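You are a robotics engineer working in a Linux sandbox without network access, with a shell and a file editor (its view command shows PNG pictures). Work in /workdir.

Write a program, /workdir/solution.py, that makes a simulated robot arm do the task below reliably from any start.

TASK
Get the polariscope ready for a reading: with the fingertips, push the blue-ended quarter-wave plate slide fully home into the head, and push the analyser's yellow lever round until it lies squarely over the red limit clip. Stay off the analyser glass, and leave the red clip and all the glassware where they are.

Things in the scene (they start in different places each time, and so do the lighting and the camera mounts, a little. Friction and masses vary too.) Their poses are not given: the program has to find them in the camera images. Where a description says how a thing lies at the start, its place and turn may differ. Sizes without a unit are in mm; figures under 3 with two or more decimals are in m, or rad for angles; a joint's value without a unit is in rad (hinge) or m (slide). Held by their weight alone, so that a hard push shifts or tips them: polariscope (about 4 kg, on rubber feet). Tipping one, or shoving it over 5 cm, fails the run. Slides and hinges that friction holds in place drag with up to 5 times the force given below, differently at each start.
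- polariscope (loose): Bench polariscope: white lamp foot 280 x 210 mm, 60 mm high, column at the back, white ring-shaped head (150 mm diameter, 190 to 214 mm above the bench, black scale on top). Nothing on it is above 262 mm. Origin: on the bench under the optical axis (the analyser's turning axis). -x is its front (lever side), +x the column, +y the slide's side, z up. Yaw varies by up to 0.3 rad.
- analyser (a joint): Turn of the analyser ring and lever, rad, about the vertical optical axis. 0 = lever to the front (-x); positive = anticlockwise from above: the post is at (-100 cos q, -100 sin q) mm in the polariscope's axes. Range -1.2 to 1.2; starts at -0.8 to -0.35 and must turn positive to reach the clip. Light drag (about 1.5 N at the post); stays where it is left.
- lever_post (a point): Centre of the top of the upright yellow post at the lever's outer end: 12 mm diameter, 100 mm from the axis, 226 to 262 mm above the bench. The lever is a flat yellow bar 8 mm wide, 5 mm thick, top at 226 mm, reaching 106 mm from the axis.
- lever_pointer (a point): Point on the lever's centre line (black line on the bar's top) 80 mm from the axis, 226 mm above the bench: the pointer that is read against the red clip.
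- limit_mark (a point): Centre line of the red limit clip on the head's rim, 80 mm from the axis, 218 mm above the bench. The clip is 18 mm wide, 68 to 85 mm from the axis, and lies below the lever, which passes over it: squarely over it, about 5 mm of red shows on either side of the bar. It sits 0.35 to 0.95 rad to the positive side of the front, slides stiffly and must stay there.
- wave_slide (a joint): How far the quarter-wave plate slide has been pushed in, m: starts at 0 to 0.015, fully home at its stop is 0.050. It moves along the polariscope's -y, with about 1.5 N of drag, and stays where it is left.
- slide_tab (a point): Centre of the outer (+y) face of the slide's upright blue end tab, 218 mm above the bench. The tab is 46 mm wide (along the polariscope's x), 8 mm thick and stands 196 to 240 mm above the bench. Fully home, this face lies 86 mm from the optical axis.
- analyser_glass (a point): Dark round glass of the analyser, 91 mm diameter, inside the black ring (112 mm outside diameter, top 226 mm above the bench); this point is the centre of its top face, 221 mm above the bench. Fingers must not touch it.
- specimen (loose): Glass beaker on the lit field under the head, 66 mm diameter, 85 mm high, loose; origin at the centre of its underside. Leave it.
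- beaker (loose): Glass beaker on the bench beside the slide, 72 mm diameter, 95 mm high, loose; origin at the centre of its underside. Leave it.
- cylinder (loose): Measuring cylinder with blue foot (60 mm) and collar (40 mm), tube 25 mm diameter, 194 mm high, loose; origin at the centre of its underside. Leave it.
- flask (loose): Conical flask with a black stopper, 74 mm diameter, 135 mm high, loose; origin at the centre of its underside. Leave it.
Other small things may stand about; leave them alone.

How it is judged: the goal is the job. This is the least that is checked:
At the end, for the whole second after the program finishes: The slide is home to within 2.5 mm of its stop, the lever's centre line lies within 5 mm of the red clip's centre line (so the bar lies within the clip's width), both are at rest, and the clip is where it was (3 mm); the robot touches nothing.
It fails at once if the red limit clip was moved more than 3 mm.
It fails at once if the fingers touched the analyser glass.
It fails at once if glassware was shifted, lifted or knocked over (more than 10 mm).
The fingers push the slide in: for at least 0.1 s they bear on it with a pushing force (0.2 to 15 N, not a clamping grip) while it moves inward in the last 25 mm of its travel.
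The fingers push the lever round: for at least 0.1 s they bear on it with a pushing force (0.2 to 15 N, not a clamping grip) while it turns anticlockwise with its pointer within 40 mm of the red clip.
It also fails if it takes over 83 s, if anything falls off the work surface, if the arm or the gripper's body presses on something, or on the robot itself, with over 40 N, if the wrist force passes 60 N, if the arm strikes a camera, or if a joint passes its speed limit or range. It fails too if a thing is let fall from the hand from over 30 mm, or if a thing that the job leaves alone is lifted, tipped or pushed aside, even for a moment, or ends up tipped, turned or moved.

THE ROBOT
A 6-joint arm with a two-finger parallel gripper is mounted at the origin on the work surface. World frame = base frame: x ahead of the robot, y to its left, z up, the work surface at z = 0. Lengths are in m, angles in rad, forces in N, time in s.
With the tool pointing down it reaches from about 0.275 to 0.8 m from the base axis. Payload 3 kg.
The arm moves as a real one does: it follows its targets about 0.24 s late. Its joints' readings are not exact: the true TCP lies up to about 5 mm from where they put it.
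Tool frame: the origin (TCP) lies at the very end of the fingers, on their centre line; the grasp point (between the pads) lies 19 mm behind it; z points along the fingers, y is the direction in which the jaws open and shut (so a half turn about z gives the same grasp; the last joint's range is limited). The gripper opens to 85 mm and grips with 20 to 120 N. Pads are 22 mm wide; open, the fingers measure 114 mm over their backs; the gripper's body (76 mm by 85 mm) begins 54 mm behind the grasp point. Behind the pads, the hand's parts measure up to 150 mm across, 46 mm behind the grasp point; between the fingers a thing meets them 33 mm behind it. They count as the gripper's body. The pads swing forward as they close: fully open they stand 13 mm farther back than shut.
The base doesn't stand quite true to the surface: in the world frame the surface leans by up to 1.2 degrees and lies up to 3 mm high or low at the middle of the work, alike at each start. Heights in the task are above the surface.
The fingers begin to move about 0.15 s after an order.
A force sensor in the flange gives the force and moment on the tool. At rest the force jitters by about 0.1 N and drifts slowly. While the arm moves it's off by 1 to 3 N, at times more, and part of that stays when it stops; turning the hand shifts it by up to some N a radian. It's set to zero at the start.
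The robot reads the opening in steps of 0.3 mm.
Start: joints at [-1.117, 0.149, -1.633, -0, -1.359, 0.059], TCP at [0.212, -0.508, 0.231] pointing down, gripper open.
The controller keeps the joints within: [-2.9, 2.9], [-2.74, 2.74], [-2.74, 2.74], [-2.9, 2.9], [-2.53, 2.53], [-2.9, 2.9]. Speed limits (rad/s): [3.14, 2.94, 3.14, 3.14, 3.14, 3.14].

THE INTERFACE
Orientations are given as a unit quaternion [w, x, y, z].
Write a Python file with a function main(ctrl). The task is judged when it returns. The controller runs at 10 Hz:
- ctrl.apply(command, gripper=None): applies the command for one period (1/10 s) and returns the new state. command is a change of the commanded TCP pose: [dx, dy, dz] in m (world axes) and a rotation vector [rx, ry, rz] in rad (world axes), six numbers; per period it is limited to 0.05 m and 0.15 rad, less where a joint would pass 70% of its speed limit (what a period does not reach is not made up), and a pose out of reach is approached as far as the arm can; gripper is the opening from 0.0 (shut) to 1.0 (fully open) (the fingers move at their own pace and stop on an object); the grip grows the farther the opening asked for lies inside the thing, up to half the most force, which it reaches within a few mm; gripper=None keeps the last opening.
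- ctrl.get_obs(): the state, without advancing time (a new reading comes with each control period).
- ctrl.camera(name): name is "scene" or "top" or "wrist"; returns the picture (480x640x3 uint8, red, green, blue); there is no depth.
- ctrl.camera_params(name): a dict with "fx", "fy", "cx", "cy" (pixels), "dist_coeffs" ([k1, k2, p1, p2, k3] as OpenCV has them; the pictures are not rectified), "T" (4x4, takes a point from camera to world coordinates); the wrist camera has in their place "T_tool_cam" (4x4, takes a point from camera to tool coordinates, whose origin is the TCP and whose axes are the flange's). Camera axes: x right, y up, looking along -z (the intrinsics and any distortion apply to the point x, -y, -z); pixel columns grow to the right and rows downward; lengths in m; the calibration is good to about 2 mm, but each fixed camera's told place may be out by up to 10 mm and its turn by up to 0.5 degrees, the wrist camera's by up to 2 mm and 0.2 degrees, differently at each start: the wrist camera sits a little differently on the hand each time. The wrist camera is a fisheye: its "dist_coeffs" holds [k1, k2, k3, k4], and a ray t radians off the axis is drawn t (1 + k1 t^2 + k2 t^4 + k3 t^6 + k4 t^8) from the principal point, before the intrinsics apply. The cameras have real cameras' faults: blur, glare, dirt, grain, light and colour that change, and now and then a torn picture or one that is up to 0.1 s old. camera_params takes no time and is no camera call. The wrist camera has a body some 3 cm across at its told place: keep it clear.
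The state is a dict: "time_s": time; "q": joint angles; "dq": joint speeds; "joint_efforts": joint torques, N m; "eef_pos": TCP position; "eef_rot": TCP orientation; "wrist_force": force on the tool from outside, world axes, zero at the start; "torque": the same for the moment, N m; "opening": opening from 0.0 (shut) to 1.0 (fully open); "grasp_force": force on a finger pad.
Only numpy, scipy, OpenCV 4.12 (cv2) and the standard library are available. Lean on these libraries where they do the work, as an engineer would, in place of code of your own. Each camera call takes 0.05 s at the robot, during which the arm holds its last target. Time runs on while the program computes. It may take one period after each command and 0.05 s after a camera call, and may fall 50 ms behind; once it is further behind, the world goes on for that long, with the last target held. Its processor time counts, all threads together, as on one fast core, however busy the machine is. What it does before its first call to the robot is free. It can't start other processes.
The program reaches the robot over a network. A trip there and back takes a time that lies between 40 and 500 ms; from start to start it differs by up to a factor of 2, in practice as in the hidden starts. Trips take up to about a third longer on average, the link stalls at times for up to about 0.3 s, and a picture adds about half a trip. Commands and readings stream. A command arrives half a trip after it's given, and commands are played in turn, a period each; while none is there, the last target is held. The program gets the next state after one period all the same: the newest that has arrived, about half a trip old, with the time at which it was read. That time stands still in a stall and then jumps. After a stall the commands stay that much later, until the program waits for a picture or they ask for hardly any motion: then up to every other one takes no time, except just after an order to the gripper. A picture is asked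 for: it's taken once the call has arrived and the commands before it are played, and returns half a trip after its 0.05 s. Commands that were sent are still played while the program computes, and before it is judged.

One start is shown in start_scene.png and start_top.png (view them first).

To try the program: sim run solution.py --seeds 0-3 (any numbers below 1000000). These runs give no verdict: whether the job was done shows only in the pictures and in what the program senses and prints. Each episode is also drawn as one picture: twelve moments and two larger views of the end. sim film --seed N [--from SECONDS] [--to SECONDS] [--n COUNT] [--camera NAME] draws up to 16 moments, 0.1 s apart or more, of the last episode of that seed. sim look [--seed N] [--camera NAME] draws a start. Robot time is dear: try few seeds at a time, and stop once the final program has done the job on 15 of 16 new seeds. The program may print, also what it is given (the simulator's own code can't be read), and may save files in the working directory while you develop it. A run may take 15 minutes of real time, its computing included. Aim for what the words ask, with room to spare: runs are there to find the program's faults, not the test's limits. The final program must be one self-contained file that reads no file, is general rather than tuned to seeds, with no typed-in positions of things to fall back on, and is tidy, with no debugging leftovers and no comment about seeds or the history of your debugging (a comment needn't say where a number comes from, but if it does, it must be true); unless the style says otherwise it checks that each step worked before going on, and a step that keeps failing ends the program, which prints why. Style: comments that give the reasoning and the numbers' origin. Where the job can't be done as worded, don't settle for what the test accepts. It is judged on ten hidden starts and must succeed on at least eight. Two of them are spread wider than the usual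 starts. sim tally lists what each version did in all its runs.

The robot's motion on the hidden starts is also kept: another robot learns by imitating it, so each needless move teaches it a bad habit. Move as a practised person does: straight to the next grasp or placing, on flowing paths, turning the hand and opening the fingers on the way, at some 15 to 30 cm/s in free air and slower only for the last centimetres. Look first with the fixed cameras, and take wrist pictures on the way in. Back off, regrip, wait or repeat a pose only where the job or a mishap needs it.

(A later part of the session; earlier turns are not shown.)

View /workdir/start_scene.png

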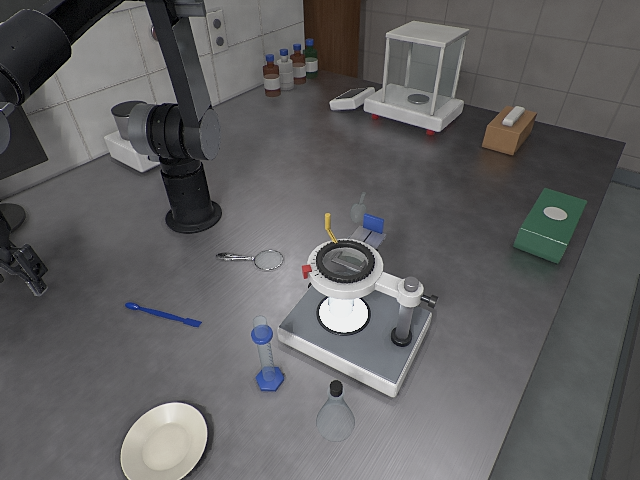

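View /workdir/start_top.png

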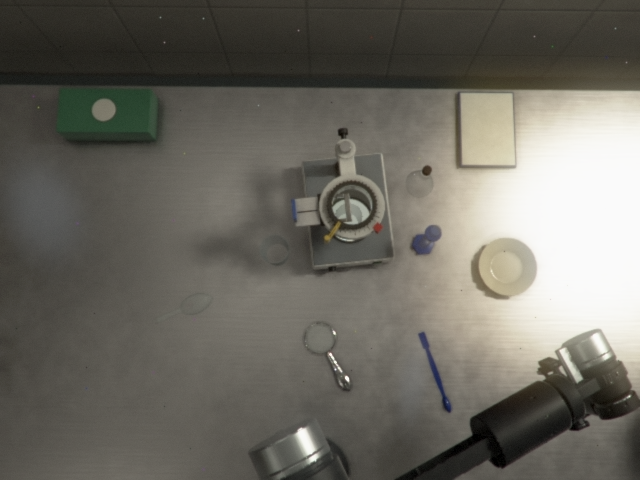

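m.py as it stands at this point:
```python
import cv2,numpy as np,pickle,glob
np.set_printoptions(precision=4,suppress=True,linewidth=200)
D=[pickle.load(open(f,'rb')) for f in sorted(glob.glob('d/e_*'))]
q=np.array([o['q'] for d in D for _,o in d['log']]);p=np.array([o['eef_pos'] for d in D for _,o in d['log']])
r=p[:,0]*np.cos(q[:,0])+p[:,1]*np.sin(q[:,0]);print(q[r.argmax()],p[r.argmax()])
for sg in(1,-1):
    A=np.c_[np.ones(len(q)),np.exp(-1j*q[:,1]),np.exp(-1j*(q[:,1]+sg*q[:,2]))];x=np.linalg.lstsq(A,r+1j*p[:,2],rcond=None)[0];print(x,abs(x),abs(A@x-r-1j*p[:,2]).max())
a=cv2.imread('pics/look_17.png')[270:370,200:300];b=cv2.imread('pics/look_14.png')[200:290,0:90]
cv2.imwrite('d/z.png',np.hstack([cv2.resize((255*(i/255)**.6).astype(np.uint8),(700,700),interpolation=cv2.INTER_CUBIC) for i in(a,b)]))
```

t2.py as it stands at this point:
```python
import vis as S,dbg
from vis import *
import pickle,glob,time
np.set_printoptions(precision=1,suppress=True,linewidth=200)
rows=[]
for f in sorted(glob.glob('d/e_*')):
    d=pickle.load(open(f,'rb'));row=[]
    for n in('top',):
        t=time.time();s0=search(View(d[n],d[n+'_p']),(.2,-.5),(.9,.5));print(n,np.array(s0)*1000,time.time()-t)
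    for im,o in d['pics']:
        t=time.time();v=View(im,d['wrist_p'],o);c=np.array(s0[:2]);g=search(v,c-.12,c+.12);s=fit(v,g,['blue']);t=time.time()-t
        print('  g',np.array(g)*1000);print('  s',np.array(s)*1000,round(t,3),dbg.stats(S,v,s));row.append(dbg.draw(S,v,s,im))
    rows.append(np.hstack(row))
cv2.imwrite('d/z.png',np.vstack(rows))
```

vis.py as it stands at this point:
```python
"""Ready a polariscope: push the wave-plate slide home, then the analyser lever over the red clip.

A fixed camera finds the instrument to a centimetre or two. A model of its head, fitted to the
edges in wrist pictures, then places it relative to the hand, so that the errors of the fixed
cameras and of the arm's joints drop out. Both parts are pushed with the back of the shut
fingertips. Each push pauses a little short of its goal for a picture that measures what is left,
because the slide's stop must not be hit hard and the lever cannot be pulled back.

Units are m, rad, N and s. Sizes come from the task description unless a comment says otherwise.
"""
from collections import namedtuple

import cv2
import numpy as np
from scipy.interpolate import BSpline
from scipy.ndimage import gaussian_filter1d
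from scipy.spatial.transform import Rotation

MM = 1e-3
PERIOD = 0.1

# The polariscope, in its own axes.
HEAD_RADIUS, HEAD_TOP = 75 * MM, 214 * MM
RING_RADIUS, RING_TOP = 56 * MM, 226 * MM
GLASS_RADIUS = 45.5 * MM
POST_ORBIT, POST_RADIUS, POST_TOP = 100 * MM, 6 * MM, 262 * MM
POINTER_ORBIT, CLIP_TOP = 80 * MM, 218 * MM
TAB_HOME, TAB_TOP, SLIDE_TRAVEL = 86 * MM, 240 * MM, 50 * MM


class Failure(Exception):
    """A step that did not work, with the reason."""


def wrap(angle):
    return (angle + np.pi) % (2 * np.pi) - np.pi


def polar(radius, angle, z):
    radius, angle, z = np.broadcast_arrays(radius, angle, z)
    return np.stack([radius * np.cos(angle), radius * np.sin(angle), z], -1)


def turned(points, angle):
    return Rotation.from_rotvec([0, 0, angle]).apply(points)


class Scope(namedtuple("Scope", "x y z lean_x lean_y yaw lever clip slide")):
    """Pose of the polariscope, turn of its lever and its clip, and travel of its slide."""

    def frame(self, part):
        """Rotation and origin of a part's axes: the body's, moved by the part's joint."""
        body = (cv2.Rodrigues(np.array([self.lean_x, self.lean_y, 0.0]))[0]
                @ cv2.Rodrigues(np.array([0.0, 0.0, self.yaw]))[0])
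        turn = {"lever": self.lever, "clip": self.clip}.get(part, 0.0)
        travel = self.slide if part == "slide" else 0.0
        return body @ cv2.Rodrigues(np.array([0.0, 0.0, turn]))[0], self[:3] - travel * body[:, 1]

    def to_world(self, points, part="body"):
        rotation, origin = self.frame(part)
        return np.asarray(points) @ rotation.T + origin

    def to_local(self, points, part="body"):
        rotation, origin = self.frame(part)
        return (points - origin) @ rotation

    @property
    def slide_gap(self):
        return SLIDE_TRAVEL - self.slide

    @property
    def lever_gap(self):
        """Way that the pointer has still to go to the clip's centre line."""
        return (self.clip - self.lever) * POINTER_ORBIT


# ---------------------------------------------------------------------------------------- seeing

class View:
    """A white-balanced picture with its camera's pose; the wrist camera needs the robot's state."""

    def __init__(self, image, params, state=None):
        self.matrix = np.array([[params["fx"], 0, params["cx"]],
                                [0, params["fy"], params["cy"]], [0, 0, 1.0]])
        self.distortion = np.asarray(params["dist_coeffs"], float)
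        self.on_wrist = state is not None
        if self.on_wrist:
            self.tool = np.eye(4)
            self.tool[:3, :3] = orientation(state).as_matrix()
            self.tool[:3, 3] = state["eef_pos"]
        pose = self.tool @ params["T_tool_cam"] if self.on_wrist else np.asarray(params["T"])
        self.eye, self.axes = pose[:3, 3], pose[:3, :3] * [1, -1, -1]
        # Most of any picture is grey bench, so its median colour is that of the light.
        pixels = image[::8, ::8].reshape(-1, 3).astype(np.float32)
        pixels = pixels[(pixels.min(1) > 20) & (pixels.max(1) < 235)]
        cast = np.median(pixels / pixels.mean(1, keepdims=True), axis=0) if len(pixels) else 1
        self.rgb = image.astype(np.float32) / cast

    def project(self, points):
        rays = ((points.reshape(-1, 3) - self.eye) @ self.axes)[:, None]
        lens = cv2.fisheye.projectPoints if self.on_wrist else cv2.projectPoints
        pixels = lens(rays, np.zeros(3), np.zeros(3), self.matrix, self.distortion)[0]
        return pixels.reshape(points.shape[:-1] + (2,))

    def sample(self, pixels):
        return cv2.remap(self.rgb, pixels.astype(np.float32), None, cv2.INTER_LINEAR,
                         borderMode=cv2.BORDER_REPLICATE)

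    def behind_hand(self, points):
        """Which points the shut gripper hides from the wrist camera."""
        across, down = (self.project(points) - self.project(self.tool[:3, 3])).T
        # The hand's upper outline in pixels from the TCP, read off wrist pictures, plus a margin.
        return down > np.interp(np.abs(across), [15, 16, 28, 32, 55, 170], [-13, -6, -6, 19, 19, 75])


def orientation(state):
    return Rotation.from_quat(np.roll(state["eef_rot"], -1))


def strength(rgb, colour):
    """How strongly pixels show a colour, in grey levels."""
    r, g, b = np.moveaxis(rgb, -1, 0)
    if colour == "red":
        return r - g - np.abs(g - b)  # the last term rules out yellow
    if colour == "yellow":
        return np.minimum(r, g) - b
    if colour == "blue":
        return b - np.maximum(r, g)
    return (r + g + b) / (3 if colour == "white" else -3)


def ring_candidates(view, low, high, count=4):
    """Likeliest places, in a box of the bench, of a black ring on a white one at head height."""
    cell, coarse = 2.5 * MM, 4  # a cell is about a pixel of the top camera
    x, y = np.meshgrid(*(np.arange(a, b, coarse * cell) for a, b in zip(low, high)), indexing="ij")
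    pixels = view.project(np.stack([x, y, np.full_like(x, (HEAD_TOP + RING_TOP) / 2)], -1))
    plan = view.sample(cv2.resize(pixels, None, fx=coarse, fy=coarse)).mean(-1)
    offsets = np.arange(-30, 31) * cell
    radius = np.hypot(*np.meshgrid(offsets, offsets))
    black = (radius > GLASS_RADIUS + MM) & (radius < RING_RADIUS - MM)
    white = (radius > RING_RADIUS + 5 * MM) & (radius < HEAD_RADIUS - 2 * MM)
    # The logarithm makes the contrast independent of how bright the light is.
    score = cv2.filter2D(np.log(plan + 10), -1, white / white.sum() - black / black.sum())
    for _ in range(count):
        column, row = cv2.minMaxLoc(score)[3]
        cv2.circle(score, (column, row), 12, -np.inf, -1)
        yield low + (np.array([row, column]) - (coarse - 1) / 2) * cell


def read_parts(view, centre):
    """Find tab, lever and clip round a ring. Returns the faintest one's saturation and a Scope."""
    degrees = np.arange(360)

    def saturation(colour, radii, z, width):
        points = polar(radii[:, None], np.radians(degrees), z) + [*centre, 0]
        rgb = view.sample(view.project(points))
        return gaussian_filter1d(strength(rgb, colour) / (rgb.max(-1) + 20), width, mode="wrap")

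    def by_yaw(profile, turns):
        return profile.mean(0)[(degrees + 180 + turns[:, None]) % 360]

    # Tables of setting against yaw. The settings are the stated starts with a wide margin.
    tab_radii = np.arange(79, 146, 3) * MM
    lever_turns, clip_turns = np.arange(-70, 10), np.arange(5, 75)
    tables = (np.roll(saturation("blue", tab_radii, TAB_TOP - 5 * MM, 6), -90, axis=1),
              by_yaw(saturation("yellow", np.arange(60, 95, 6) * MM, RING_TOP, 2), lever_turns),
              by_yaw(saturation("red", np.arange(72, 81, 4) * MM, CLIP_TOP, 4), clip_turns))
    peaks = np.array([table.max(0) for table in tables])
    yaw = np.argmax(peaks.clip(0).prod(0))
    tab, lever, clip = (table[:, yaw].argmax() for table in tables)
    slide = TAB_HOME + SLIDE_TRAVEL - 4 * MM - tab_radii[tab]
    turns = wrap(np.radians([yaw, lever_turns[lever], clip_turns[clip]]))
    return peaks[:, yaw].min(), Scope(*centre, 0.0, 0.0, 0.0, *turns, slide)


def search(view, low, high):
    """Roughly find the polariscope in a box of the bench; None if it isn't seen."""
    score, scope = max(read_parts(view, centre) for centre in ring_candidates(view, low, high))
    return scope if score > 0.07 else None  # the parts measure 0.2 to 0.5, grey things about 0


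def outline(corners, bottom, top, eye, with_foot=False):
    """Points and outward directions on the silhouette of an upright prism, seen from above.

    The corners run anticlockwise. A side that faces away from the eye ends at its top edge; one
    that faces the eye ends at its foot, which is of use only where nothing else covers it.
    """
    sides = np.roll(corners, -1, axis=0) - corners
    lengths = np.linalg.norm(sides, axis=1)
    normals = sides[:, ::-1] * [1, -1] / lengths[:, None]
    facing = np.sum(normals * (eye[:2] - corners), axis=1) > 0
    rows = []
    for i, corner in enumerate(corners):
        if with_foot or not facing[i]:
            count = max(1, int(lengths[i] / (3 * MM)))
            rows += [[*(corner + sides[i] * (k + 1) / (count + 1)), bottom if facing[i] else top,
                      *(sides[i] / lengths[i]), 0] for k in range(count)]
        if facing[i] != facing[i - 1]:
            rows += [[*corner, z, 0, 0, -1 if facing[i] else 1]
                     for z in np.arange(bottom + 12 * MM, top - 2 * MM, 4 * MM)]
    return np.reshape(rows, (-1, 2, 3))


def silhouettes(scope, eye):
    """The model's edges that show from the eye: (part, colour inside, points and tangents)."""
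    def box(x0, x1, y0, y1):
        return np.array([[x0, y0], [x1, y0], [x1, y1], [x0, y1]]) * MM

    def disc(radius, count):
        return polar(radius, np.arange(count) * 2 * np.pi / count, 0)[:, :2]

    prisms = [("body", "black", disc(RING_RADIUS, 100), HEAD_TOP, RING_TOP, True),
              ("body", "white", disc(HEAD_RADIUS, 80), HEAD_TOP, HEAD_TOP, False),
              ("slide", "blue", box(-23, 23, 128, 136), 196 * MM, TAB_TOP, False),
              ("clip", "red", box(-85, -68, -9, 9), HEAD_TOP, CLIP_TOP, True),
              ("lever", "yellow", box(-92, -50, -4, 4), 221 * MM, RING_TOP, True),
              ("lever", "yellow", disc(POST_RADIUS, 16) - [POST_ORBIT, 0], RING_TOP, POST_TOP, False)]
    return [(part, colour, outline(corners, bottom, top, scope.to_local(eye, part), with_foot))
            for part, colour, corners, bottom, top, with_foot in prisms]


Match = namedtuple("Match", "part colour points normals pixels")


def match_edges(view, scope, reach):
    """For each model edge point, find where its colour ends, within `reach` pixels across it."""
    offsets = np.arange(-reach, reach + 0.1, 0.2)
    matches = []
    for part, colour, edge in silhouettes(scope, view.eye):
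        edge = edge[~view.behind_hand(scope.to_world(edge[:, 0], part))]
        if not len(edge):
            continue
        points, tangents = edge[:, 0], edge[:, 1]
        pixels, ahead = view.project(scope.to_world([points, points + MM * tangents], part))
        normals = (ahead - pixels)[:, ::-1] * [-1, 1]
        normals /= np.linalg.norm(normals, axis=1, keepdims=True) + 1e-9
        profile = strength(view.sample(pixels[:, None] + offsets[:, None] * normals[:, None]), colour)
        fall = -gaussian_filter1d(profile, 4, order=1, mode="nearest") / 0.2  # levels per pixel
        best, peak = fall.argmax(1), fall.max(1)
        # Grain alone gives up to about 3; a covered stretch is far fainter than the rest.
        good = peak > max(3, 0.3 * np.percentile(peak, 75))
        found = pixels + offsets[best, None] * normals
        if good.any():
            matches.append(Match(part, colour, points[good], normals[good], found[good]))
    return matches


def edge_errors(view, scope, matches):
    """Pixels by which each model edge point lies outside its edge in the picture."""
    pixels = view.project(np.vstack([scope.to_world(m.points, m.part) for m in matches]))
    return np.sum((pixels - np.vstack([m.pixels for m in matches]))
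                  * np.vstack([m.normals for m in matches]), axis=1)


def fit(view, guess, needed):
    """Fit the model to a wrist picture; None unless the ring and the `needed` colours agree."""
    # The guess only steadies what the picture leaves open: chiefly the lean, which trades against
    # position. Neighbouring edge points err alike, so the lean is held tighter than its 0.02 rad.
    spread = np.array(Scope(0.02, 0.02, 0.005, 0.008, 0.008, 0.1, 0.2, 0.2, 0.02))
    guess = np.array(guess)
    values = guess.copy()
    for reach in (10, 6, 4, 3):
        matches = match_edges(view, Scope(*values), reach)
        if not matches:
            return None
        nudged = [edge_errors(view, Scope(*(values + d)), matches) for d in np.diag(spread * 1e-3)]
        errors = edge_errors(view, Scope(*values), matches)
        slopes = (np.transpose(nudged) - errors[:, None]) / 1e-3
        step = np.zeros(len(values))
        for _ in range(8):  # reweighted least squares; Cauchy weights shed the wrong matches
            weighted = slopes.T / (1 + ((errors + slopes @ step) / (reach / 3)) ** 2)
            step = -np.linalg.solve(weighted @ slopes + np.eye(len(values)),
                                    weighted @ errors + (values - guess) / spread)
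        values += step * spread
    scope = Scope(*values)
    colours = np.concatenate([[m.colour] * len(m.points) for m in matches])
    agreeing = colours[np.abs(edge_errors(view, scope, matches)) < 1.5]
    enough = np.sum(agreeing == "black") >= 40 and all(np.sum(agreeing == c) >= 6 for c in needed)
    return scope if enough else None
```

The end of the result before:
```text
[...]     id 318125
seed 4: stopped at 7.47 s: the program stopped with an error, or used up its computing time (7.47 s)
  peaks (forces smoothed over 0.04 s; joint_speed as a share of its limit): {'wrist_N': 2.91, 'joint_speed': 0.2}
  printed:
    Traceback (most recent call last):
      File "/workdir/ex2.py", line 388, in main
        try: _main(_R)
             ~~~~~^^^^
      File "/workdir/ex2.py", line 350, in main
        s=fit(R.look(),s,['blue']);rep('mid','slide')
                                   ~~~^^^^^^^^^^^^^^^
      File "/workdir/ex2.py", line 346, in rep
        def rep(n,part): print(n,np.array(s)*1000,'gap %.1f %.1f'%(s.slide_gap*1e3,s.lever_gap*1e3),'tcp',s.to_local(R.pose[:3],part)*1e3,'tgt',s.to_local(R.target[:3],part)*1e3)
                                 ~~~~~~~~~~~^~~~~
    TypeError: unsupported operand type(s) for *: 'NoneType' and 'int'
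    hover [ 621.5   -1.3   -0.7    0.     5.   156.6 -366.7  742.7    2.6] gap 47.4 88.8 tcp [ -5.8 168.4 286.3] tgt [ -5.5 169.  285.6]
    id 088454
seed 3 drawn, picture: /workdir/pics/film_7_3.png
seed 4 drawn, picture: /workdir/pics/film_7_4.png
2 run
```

```bash
cd /workdir; cat > an.py <<'E'
import sys,pickle,dbg,importlib,numpy as np,cv2
S=importlib.import_module(sys.argv[1])
np.set_printoptions(precision=1,suppress=True,linewidth=200)
rows=[]
for k in sys.argv[2:]:
    d=pickle.load(open(f'd/r_{k}.pkl','rb'));row=[]
    for i,g,n,r in d['fits']:
        _,im,o,_=d['pics'][i];v=S.View(im,d['wrist_p'],o);g=S.Scope(*g)
        s=S.fit(v,g,n) or S.fit(v,g._replace(slide=.04),n) or g
        print(np.array(s)*1e3,s.to_local(o['eef_pos'],'slide')*1e3,dbg.stats(S,v,s));row.append(dbg.draw(S,v,s,im,170))
    rows+=row
    s=S.Scope(*d['fits'][0][3]);t=d['o0']['eef_pos'].copy();P=[p[3] for p in d['pics']]
    for j,(c,o) in enumerate(d['log']):
        t+=c[:3]
        if j in P: print('pic')
        if j>P[1]-8 and j<P[min(4,len(P)-1)]+8: print('%.2f'%o['time_s'],s.to_local(t)*1e3,s.to_local(o['eef_pos'])*1e3,o['wrist_force']@s.frame('body')[0])
while len(rows)%3: rows.append(rows[0]*0)
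cv2.imwrite('d/z.png',np.vstack([np.hstack(rows[i:i+3]) for i in range(0,len(rows),3)]))
E
python3 an.py vis 318125 088454
```

View /workdir/d/z.png

```text
[ 612.2 -193.3   -2.7    9.6    2.4   64.8 -360.5  519.     3.1] [  2.8 160.  287. ] bla:92/97,+0.20 whi:44/44,+0.00 blu:31/31,+0.20 red:20/22,+0.20 yel:25/25,+0.60 yel:3/3,+1.00
[ 611.2 -191.7   -1.5   17.7    6.2   65.3 -360.5  517.8   43.4] [ -1.8 149.9 222.8] bla:67/80,+0.30 whi:27/27,-0.20 blu:18/18,+0.00 red:16/22,+0.60
pic
3.08 [ -3.3 150.9 288.8] [-89.   64.  307.7] [-3.2 -0.3 -1.6]
3.18 [  1.3 155.7 287. ] [-70.7  83.3 306.1] [-2.   0.2 -1.1]
3.28 [  3.  157.4 286.2] [-53.2 101.8 303.9] [ 0.  -0.2 -0.5]
3.38 [  3.  157.4 286.2] [-37.8 118.5 301.2] [-2.3 -0.6 -0.9]
3.48 [  3.  157.4 286.2] [-24.7 132.3 298. ] [-1.   0.4 -0. ]
3.58 [  3.  157.4 286.2] [-13.4 142.7 293.8] [-2.1  0.3 -0.8]
3.68 [  3.  157.4 286.2] [ -5.6 149.8 290.1] [-1.  -0.3 -0.5]
pic
4.34 [  2.8 157.6 283.8] [  2.9 157.1 286.8] [-2.  -0.  -0.4]
4.44 [  2.4 158.4 276.9] [  2.9 157.1 286.8] [-2.  -0.1 -0.3]
4.54 [  1.7 159.7 265.3] [  2.9 157.1 286.7] [-2.3  0.1 -0.2]
4.64 [  0.8 161.3 249.2] [  3.  157.1 286.8] [-2.4 -0.1 -0.2]
4.74 [  0.  162.1 234.4] [  3.3 157.2 286.7] [-2.2  0.1 -0.2]
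4.84 [ -0.  155.3 228.3] [  4.7 157.3 286.7] [-2.1  0.6 -0.4]
4.94 [ -0.  149.8 228. ] [  5.7 157.8 283.2] [-2.  -0.2 -0.3]
5.04 [ -0. 146. 228.] [  4.1 158.8 272.4] [-0.8 -0.1 -0.3]
5.14 [  0.  142.1 228. ] [  2.3 160.1 258. ] [-1.3  0.1 -0.3]
5.24 [ -0.  138.2 228. ] [  1.1 160.5 244.7] [-1.1 -0.4 -0. ]
5.34 [ -0.  134.3 228. ] [  0.7 160.4 236. ] [-1.6  0.4 -1. ]
5.43 [ -0.  130.5 228. ] [  0.9 157.8 232.1] [-1.2  0.5 -0.3]
5.54 [  0.  126.6 228. ] [  0.9 152.1 230.2] [-0.9  0.2 -1.4]
5.64 [ -0.  122.7 228. ] [  0.5 146.7 229.3] [-0.8  5.1  1.4]
5.74 [ -0.  118.9 228. ] [  0.2 142.5 228.7] [0.6 6.9 6.2]
5.83 [ -0. 115. 228.] [ -0.3 138.8 228. ] [1.2 6.3 5.3]
5.94 [ -0.  111.1 228. ] [ -1.1 134.7 226.9] [1. 7. 5.]
6.04 [ -0.  107.3 228. ] [ -1.9 130.9 225.9] [0.3 6.8 5.5]
6.14 [ -0. 105. 228.] [ -2.3 127.1 225.3] [-0.2  6.6  5.3]
6.24 [ -0. 105. 228.] [ -2.2 123.2 225.2] [-2.7  6.7  6.2]
6.34 [ -0. 105. 228.] [ -2.2 119.3 225.2] [-3.4  6.7  5.2]
6.44 [ -0. 105. 228.] [ -2.1 115.4 225. ] [-3.7  6.7  5. ]
6.54 [ -0. 105. 228.] [ -2.1 111.7 224.9] [-4.3  6.8  5.1]
[ 621.5   -1.3   -0.7    0.     5.   156.6 -366.7  742.7    2.6] [ -5.8 168.4 286.3] bla:77/88,+0.30 whi:37/37,+0.00 blu:22/23,+0.20 red:18/22,+0.10 yel:15/27,+0.40 yel:11/11,+1.00
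[ 619.5   -3.3   -1.    -7.9   15.3  190.8 -366.7  703.8   45.9] [  3.2 151.  229.4] bla:59/68,+0.20 whi:29/30,-0.20 blu:18/18,+0.00 red:15/21,+0.20
pic
3.51 [-11.5 158.9 287.8] [-81.4  76.5 303. ] [ 2.5 -1.5  1.6]
3.62 [ -7.2 164.2 286.3] [-63.4  99.1 301.2] [ 3.9 -0.4 -0.3]
3.71 [ -5.5 166.4 285.6] [-49.5 116.6 299.1] [ 3.5 -1.   0.9]
3.82 [ -5.5 166.4 285.6] [-35.6 134.3 296.3] [ 3.1 -1.1  0.9]
3.91 [ -5.5 166.4 285.6] [-26.4 146.2 294. ] [ 2.9 -1.1 -1.1]
3.97 [ -5.5 166.4 285.6] [-21.  152.1 292.4] [ 3.4 -2.  -0.5]
3.97 [ -5.5 166.4 285.6] [-21.  152.1 292.4] [ 3.4 -2.  -0.5]
pic
4.70 [ -5.2 166.2 283.2] [ -5.7 166.  286.2] [ 3.6 -1.7  0.1]
4.80 [ -4.4 165.8 276.2] [ -5.6 166.1 286.2] [ 3.4 -1.8  0.1]
4.90 [ -3.1 165.  264.5] [ -5.6 166.2 286.2] [ 3.7 -1.7 -0.1]
5.00 [ -1.3 163.9 248.3] [ -5.4 166.2 286.1] [ 3.6 -1.4  0.1]
5.10 [ -0.  162.6 233.8] [ -4.5 166.3 285.6] [ 3.5 -0.8 -0.1]
5.20 [  0.  155.4 228.2] [ -2.1 166.7 283.8] [ 3.9 -1.6  0.9]
5.30 [  0.  150.1 228. ] [ -1.3 166.8 275.3] [ 3.9 -0.8  1. ]
5.40 [ -0.  146.2 228. ] [ -1.3 166.8 261.3] [ 3.7 -0.9  0.4]
5.50 [  0.  142.3 228. ] [ -1.  166.5 247. ] [ 3.7 -1.1 -0. ]
5.60 [  0.  138.4 228. ] [ -0.8 162.6 236.9] [ 3.9 -0.3 -0.5]
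5.70 [ -0.  134.5 228. ] [ -0.4 156.6 232.1] [ 4.3 -1.4  0.6]
5.80 [  0.  130.6 228. ] [ -0.  151.1 230.3] [ 3.8 -1.1  0.3]
5.89 [  0.  126.7 228. ] [  0.1 146.8 229.2] [2.9 1.3 1.9]
6.00 [ -0.  122.8 228. ] [  0.2 142.3 228.5] [3.6 1.  1.5]
6.09 [  0. 119. 228.] [  0.2 138.6 227.9] [4.3 1.2 1.6]
6.20 [  0.  115.1 228. ] [  0.1 134.2 227.3] [4.5 1.5 2.1]
6.30 [ -0.  111.2 228. ] [  0.  130.2 226.9] [3.4 0.8 2.5]
6.40 [  0.  107.3 228. ] [ -0.1 126.3 226.5] [3.9 0.4 2.4]
6.49 [  0. 105. 228.] [ -0.1 122.7 226.2] [4.1 1.3 1.9]
6.60 [  0. 105. 228.] [ -0.2 118.4 226.3] [ 4.3  1.3 -1.5]
6.70 [  0. 105. 228.] [ -0.3 114.6 226.9] [ 4.1  0.4 -2.3]
6.79 [  0. 105. 228.] [ -0.2 111.1 227.6] [ 3.2  1.1 -2.1]
6.90 [  0. 105. 228.] [ -0.1 107.7 228. ] [ 4.2  0.8 -1.7]
```

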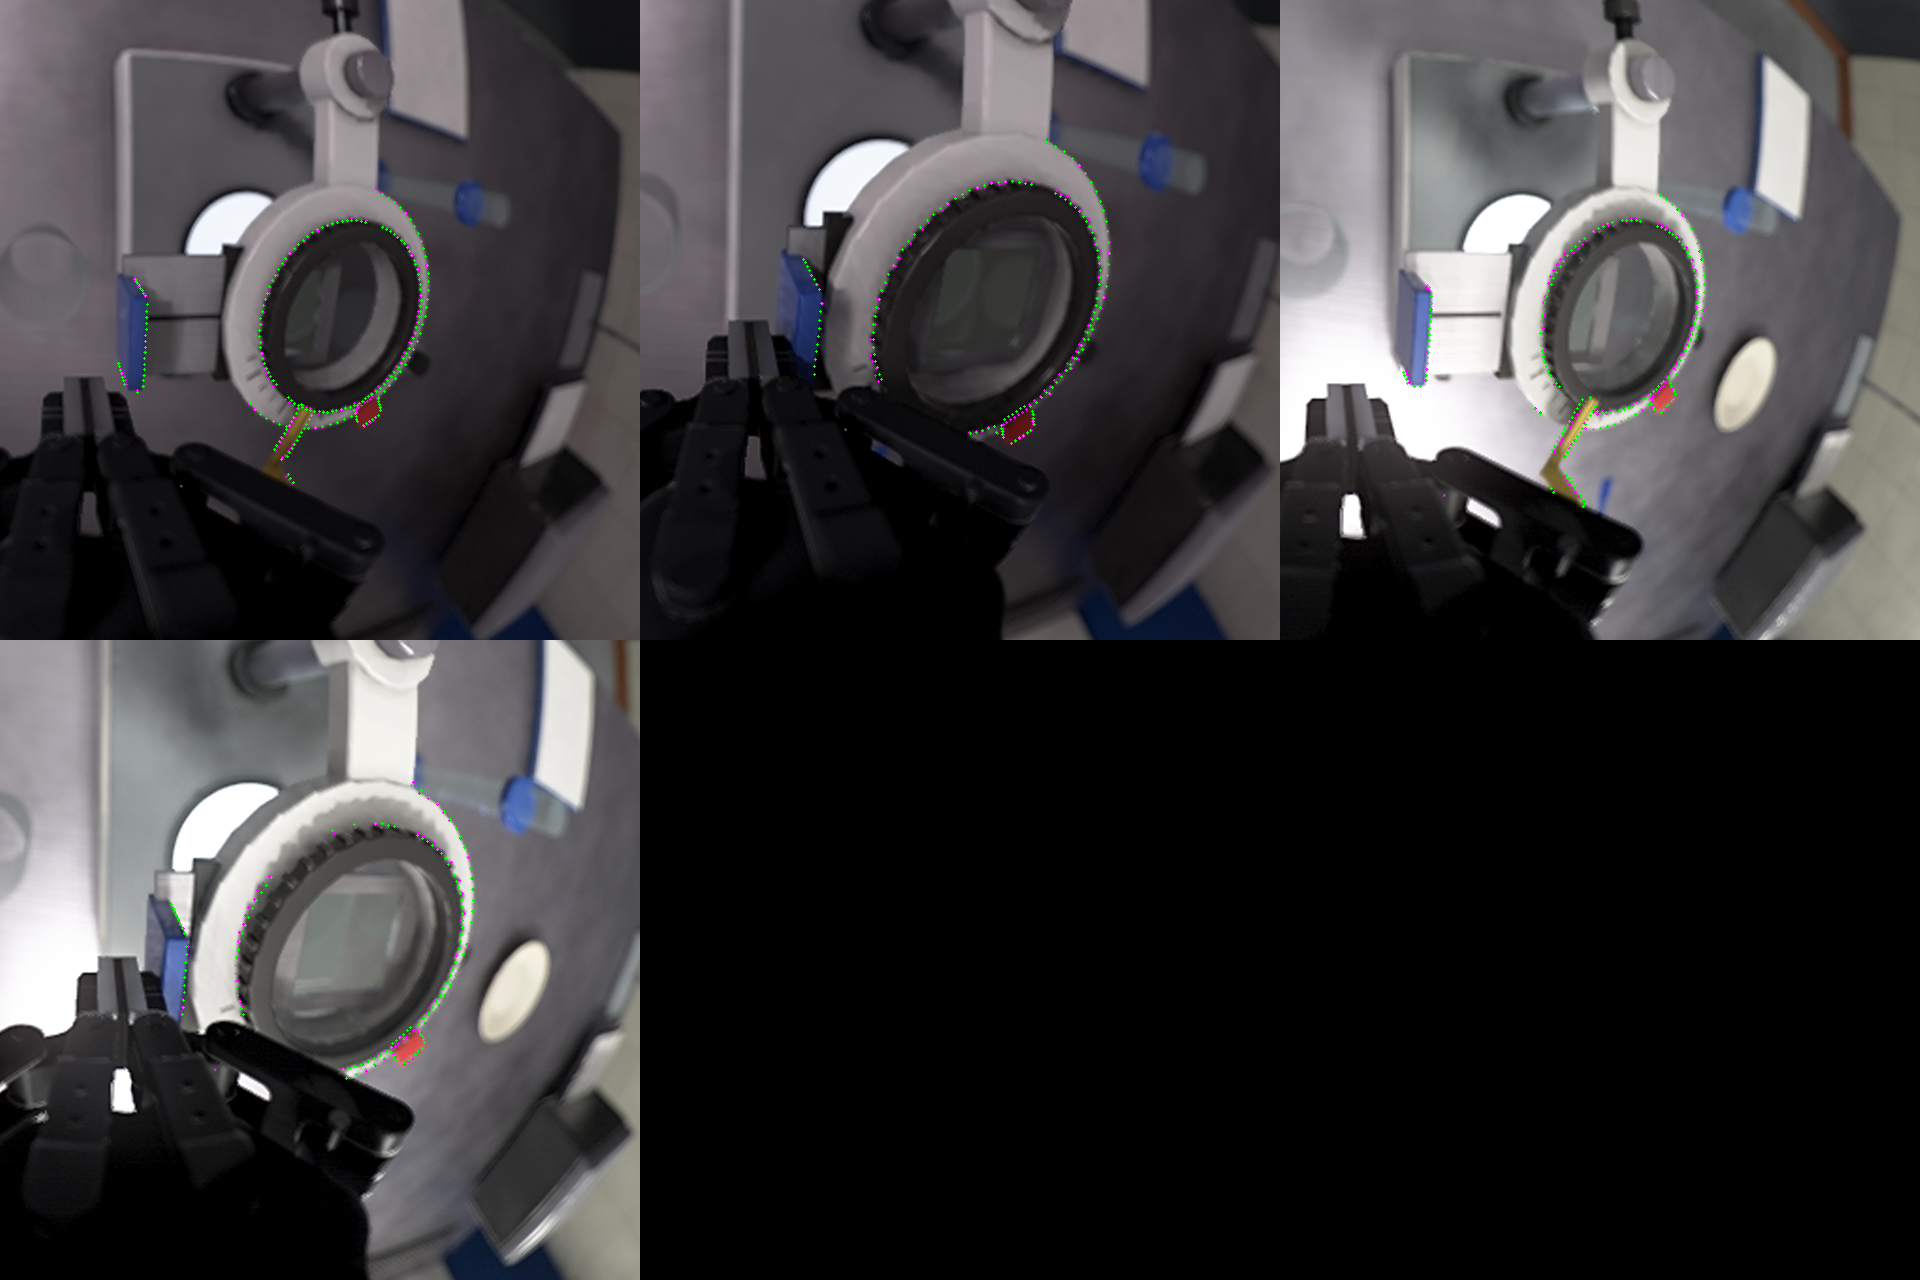

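```bash
cd /workdir; python3 - <<'E'
s=open('vis.py').read()
s=s.replace("x y z lean_x lean_y yaw","x y z yaw").replace("Scope(*centre, 0.0, 0.0, 0.0,","Scope(*centre, 0.0,").replace("0.005, 0.008, 0.008,","0.005,")
a=s.index("        body = (cv2.Rod");b=s.index("    def to_world")
s=s[:a]+'''        turn = self.yaw + {"lever": self.lever, "clip": self.clip}.get(part, 0.0)
        rotation = cv2.Rodrigues(np.array([0.0, 0.0, turn]))[0]
        return rotation, self[:3] - rotation[:, 1] * (self.slide if part == "slide" else 0.0)

'''+s[b:]
s=s.replace('''    """Pose of the polariscope, turn of its lever and its clip, and travel of its slide."""
''','''    """Pose of the polariscope, turn of its lever and its clip, and travel of its slide.

    The bench's lean is left out: 1.2 degrees raise the farthest part, the tab, by under 3 mm.
    """
''')
a=s.index("    # The guess only steadies");b=s.index("    spread = ")
s=s[:a]+"    # The guess is held loosely: it only decides what the picture leaves open, such as hidden parts.\n"+s[b:]
a=s.index("def turned");b=s.index("class Scope");s=s[:a]+s[b:]
s=s.replace("(10, 6, 4, 3)","(12, 8, 5, 3, 3)")
open('vis.py','w').write(s)
E
cat > m.py <<'E'
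import vis as S,dbg,pickle,cv2,numpy as np
np.set_printoptions(precision=1,suppress=True,linewidth=200)
d=pickle.load(open('d/r_088454.pkl','rb'));_,im,o,_=d['pics'][1]
s0=S.search(S.View(d['pics'][0][1],d['top_p']),(.2,-.5),(.9,.5));c=np.array(s0[:2])
v=S.View(im,d['wrist_p'],o);g=S.search(v,c-.12,c+.12);s=S.fit(v,g,['blue'])
for x in(s0,g,s):print(np.array(x)*1e3)
print(dbg.stats(S,v,s))
cv2.imwrite('d/z.png',np.hstack([dbg.draw(S,v,s,im,110,900),cv2.resize(im[130:350,330:550,::-1],(900,900),interpolation=cv2.INTER_CUBIC)]))
E
python3 m.py; python3 t2.py | grep ' s '
```

View /workdir/d/z.png

```bash
cd /workdir; python3 m.py >/dev/null; cp d/z.png d/z3.png
```

View /workdir/d/z3.png

```text
[ 613.8    3.8    0.   139.6 -366.5  750.5    2. ]
[ 625.     2.5    0.   174.5 -349.1  715.6    5. ]
[ 622.2   -1.6   -0.9  154.8 -362.7  747.7    2.4]
bla:77/89,+0.20 whi:37/37,+0.00 blu:22/23,+0.20 red:18/22,+0.20 yel:15/27,+0.40 yel:11/11,+0.80
  s [ 522.   -28.    -0.3  507.  -662.5  624.5   13.5] 0.046 bla:83/93,+0.40 whi:42/42,+0.00 blu:27/27,+0.20 red:22/22,+0.20 yel:25/27,+0.60 yel:3/5,+1.40
  s [ 521.5  -25.4    1.2  503.7 -672.8  630.1   13.9] 0.049 bla:65/96,+0.00 whi:55/56,+0.20 blu:26/26,+0.00 red:17/22,+0.20 yel:28/28,+0.40 yel:20/20,+0.40
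  s [ 522.4  -26.8    0.8  504.3 -671.6  635.1   13.7] 0.047 bla:67/96,-0.20 whi:66/66,+0.20 blu:26/26,+0.20 red:16/22,+0.20 yel:28/28,+0.10 yel:15/17,+0.20
  s [ 606.7 -149.9   -2.7 -702.1 -548.8  883.6   10.4] 0.046 bla:81/93,+0.00 whi:45/45,+0.00 blu:27/28,+0.20 red:19/22,+0.00 yel:28/30,+0.50 yel:2/2,+1.10
  s [ 608.6 -149.3   -1.6 -712.4 -564.2  895.    10.8] 0.05 bla:75/97,+0.00 whi:56/56,+0.20 blu:23/23,+0.00 red:16/22,+0.00 yel:28/28,+0.40 yel:20/20,+0.30
  s [ 609.1 -151.    -2.  -703.3 -568.8  884.7   10.4] 0.049 bla:66/94,+0.00 whi:64/66,+0.20 blu:25/25,+0.00 red:17/22,+0.00 yel:28/28,+0.00 yel:15/16,+0.40
  s [ 641.   -94.5   -1.4 -612.5 -710.1  749.1    9.5] 0.045 bla:82/94,+0.20 whi:42/43,+0.00 blu:26/28,+0.20 red:16/22,+0.00 yel:26/29,+0.80 yel:1/1,+0.80
  s [ 641.7  -94.2   -0.2 -621.9 -740.6  756.8    8.3] 0.045 bla:68/96,+0.10 whi:45/47,+0.00 blu:33/33,+0.20 red:17/22,+0.20 yel:28/28,+0.20 yel:21/21,+0.80
  s [ 642.4  -95.    -0.1 -617.8 -741.9  757.1    8.4] 0.045 bla:65/96,+0.00 whi:49/51,+0.20 blu:34/34,+0.20 red:17/22,+0.20 yel:28/28,+0.20 yel:21/21,+0.40
```

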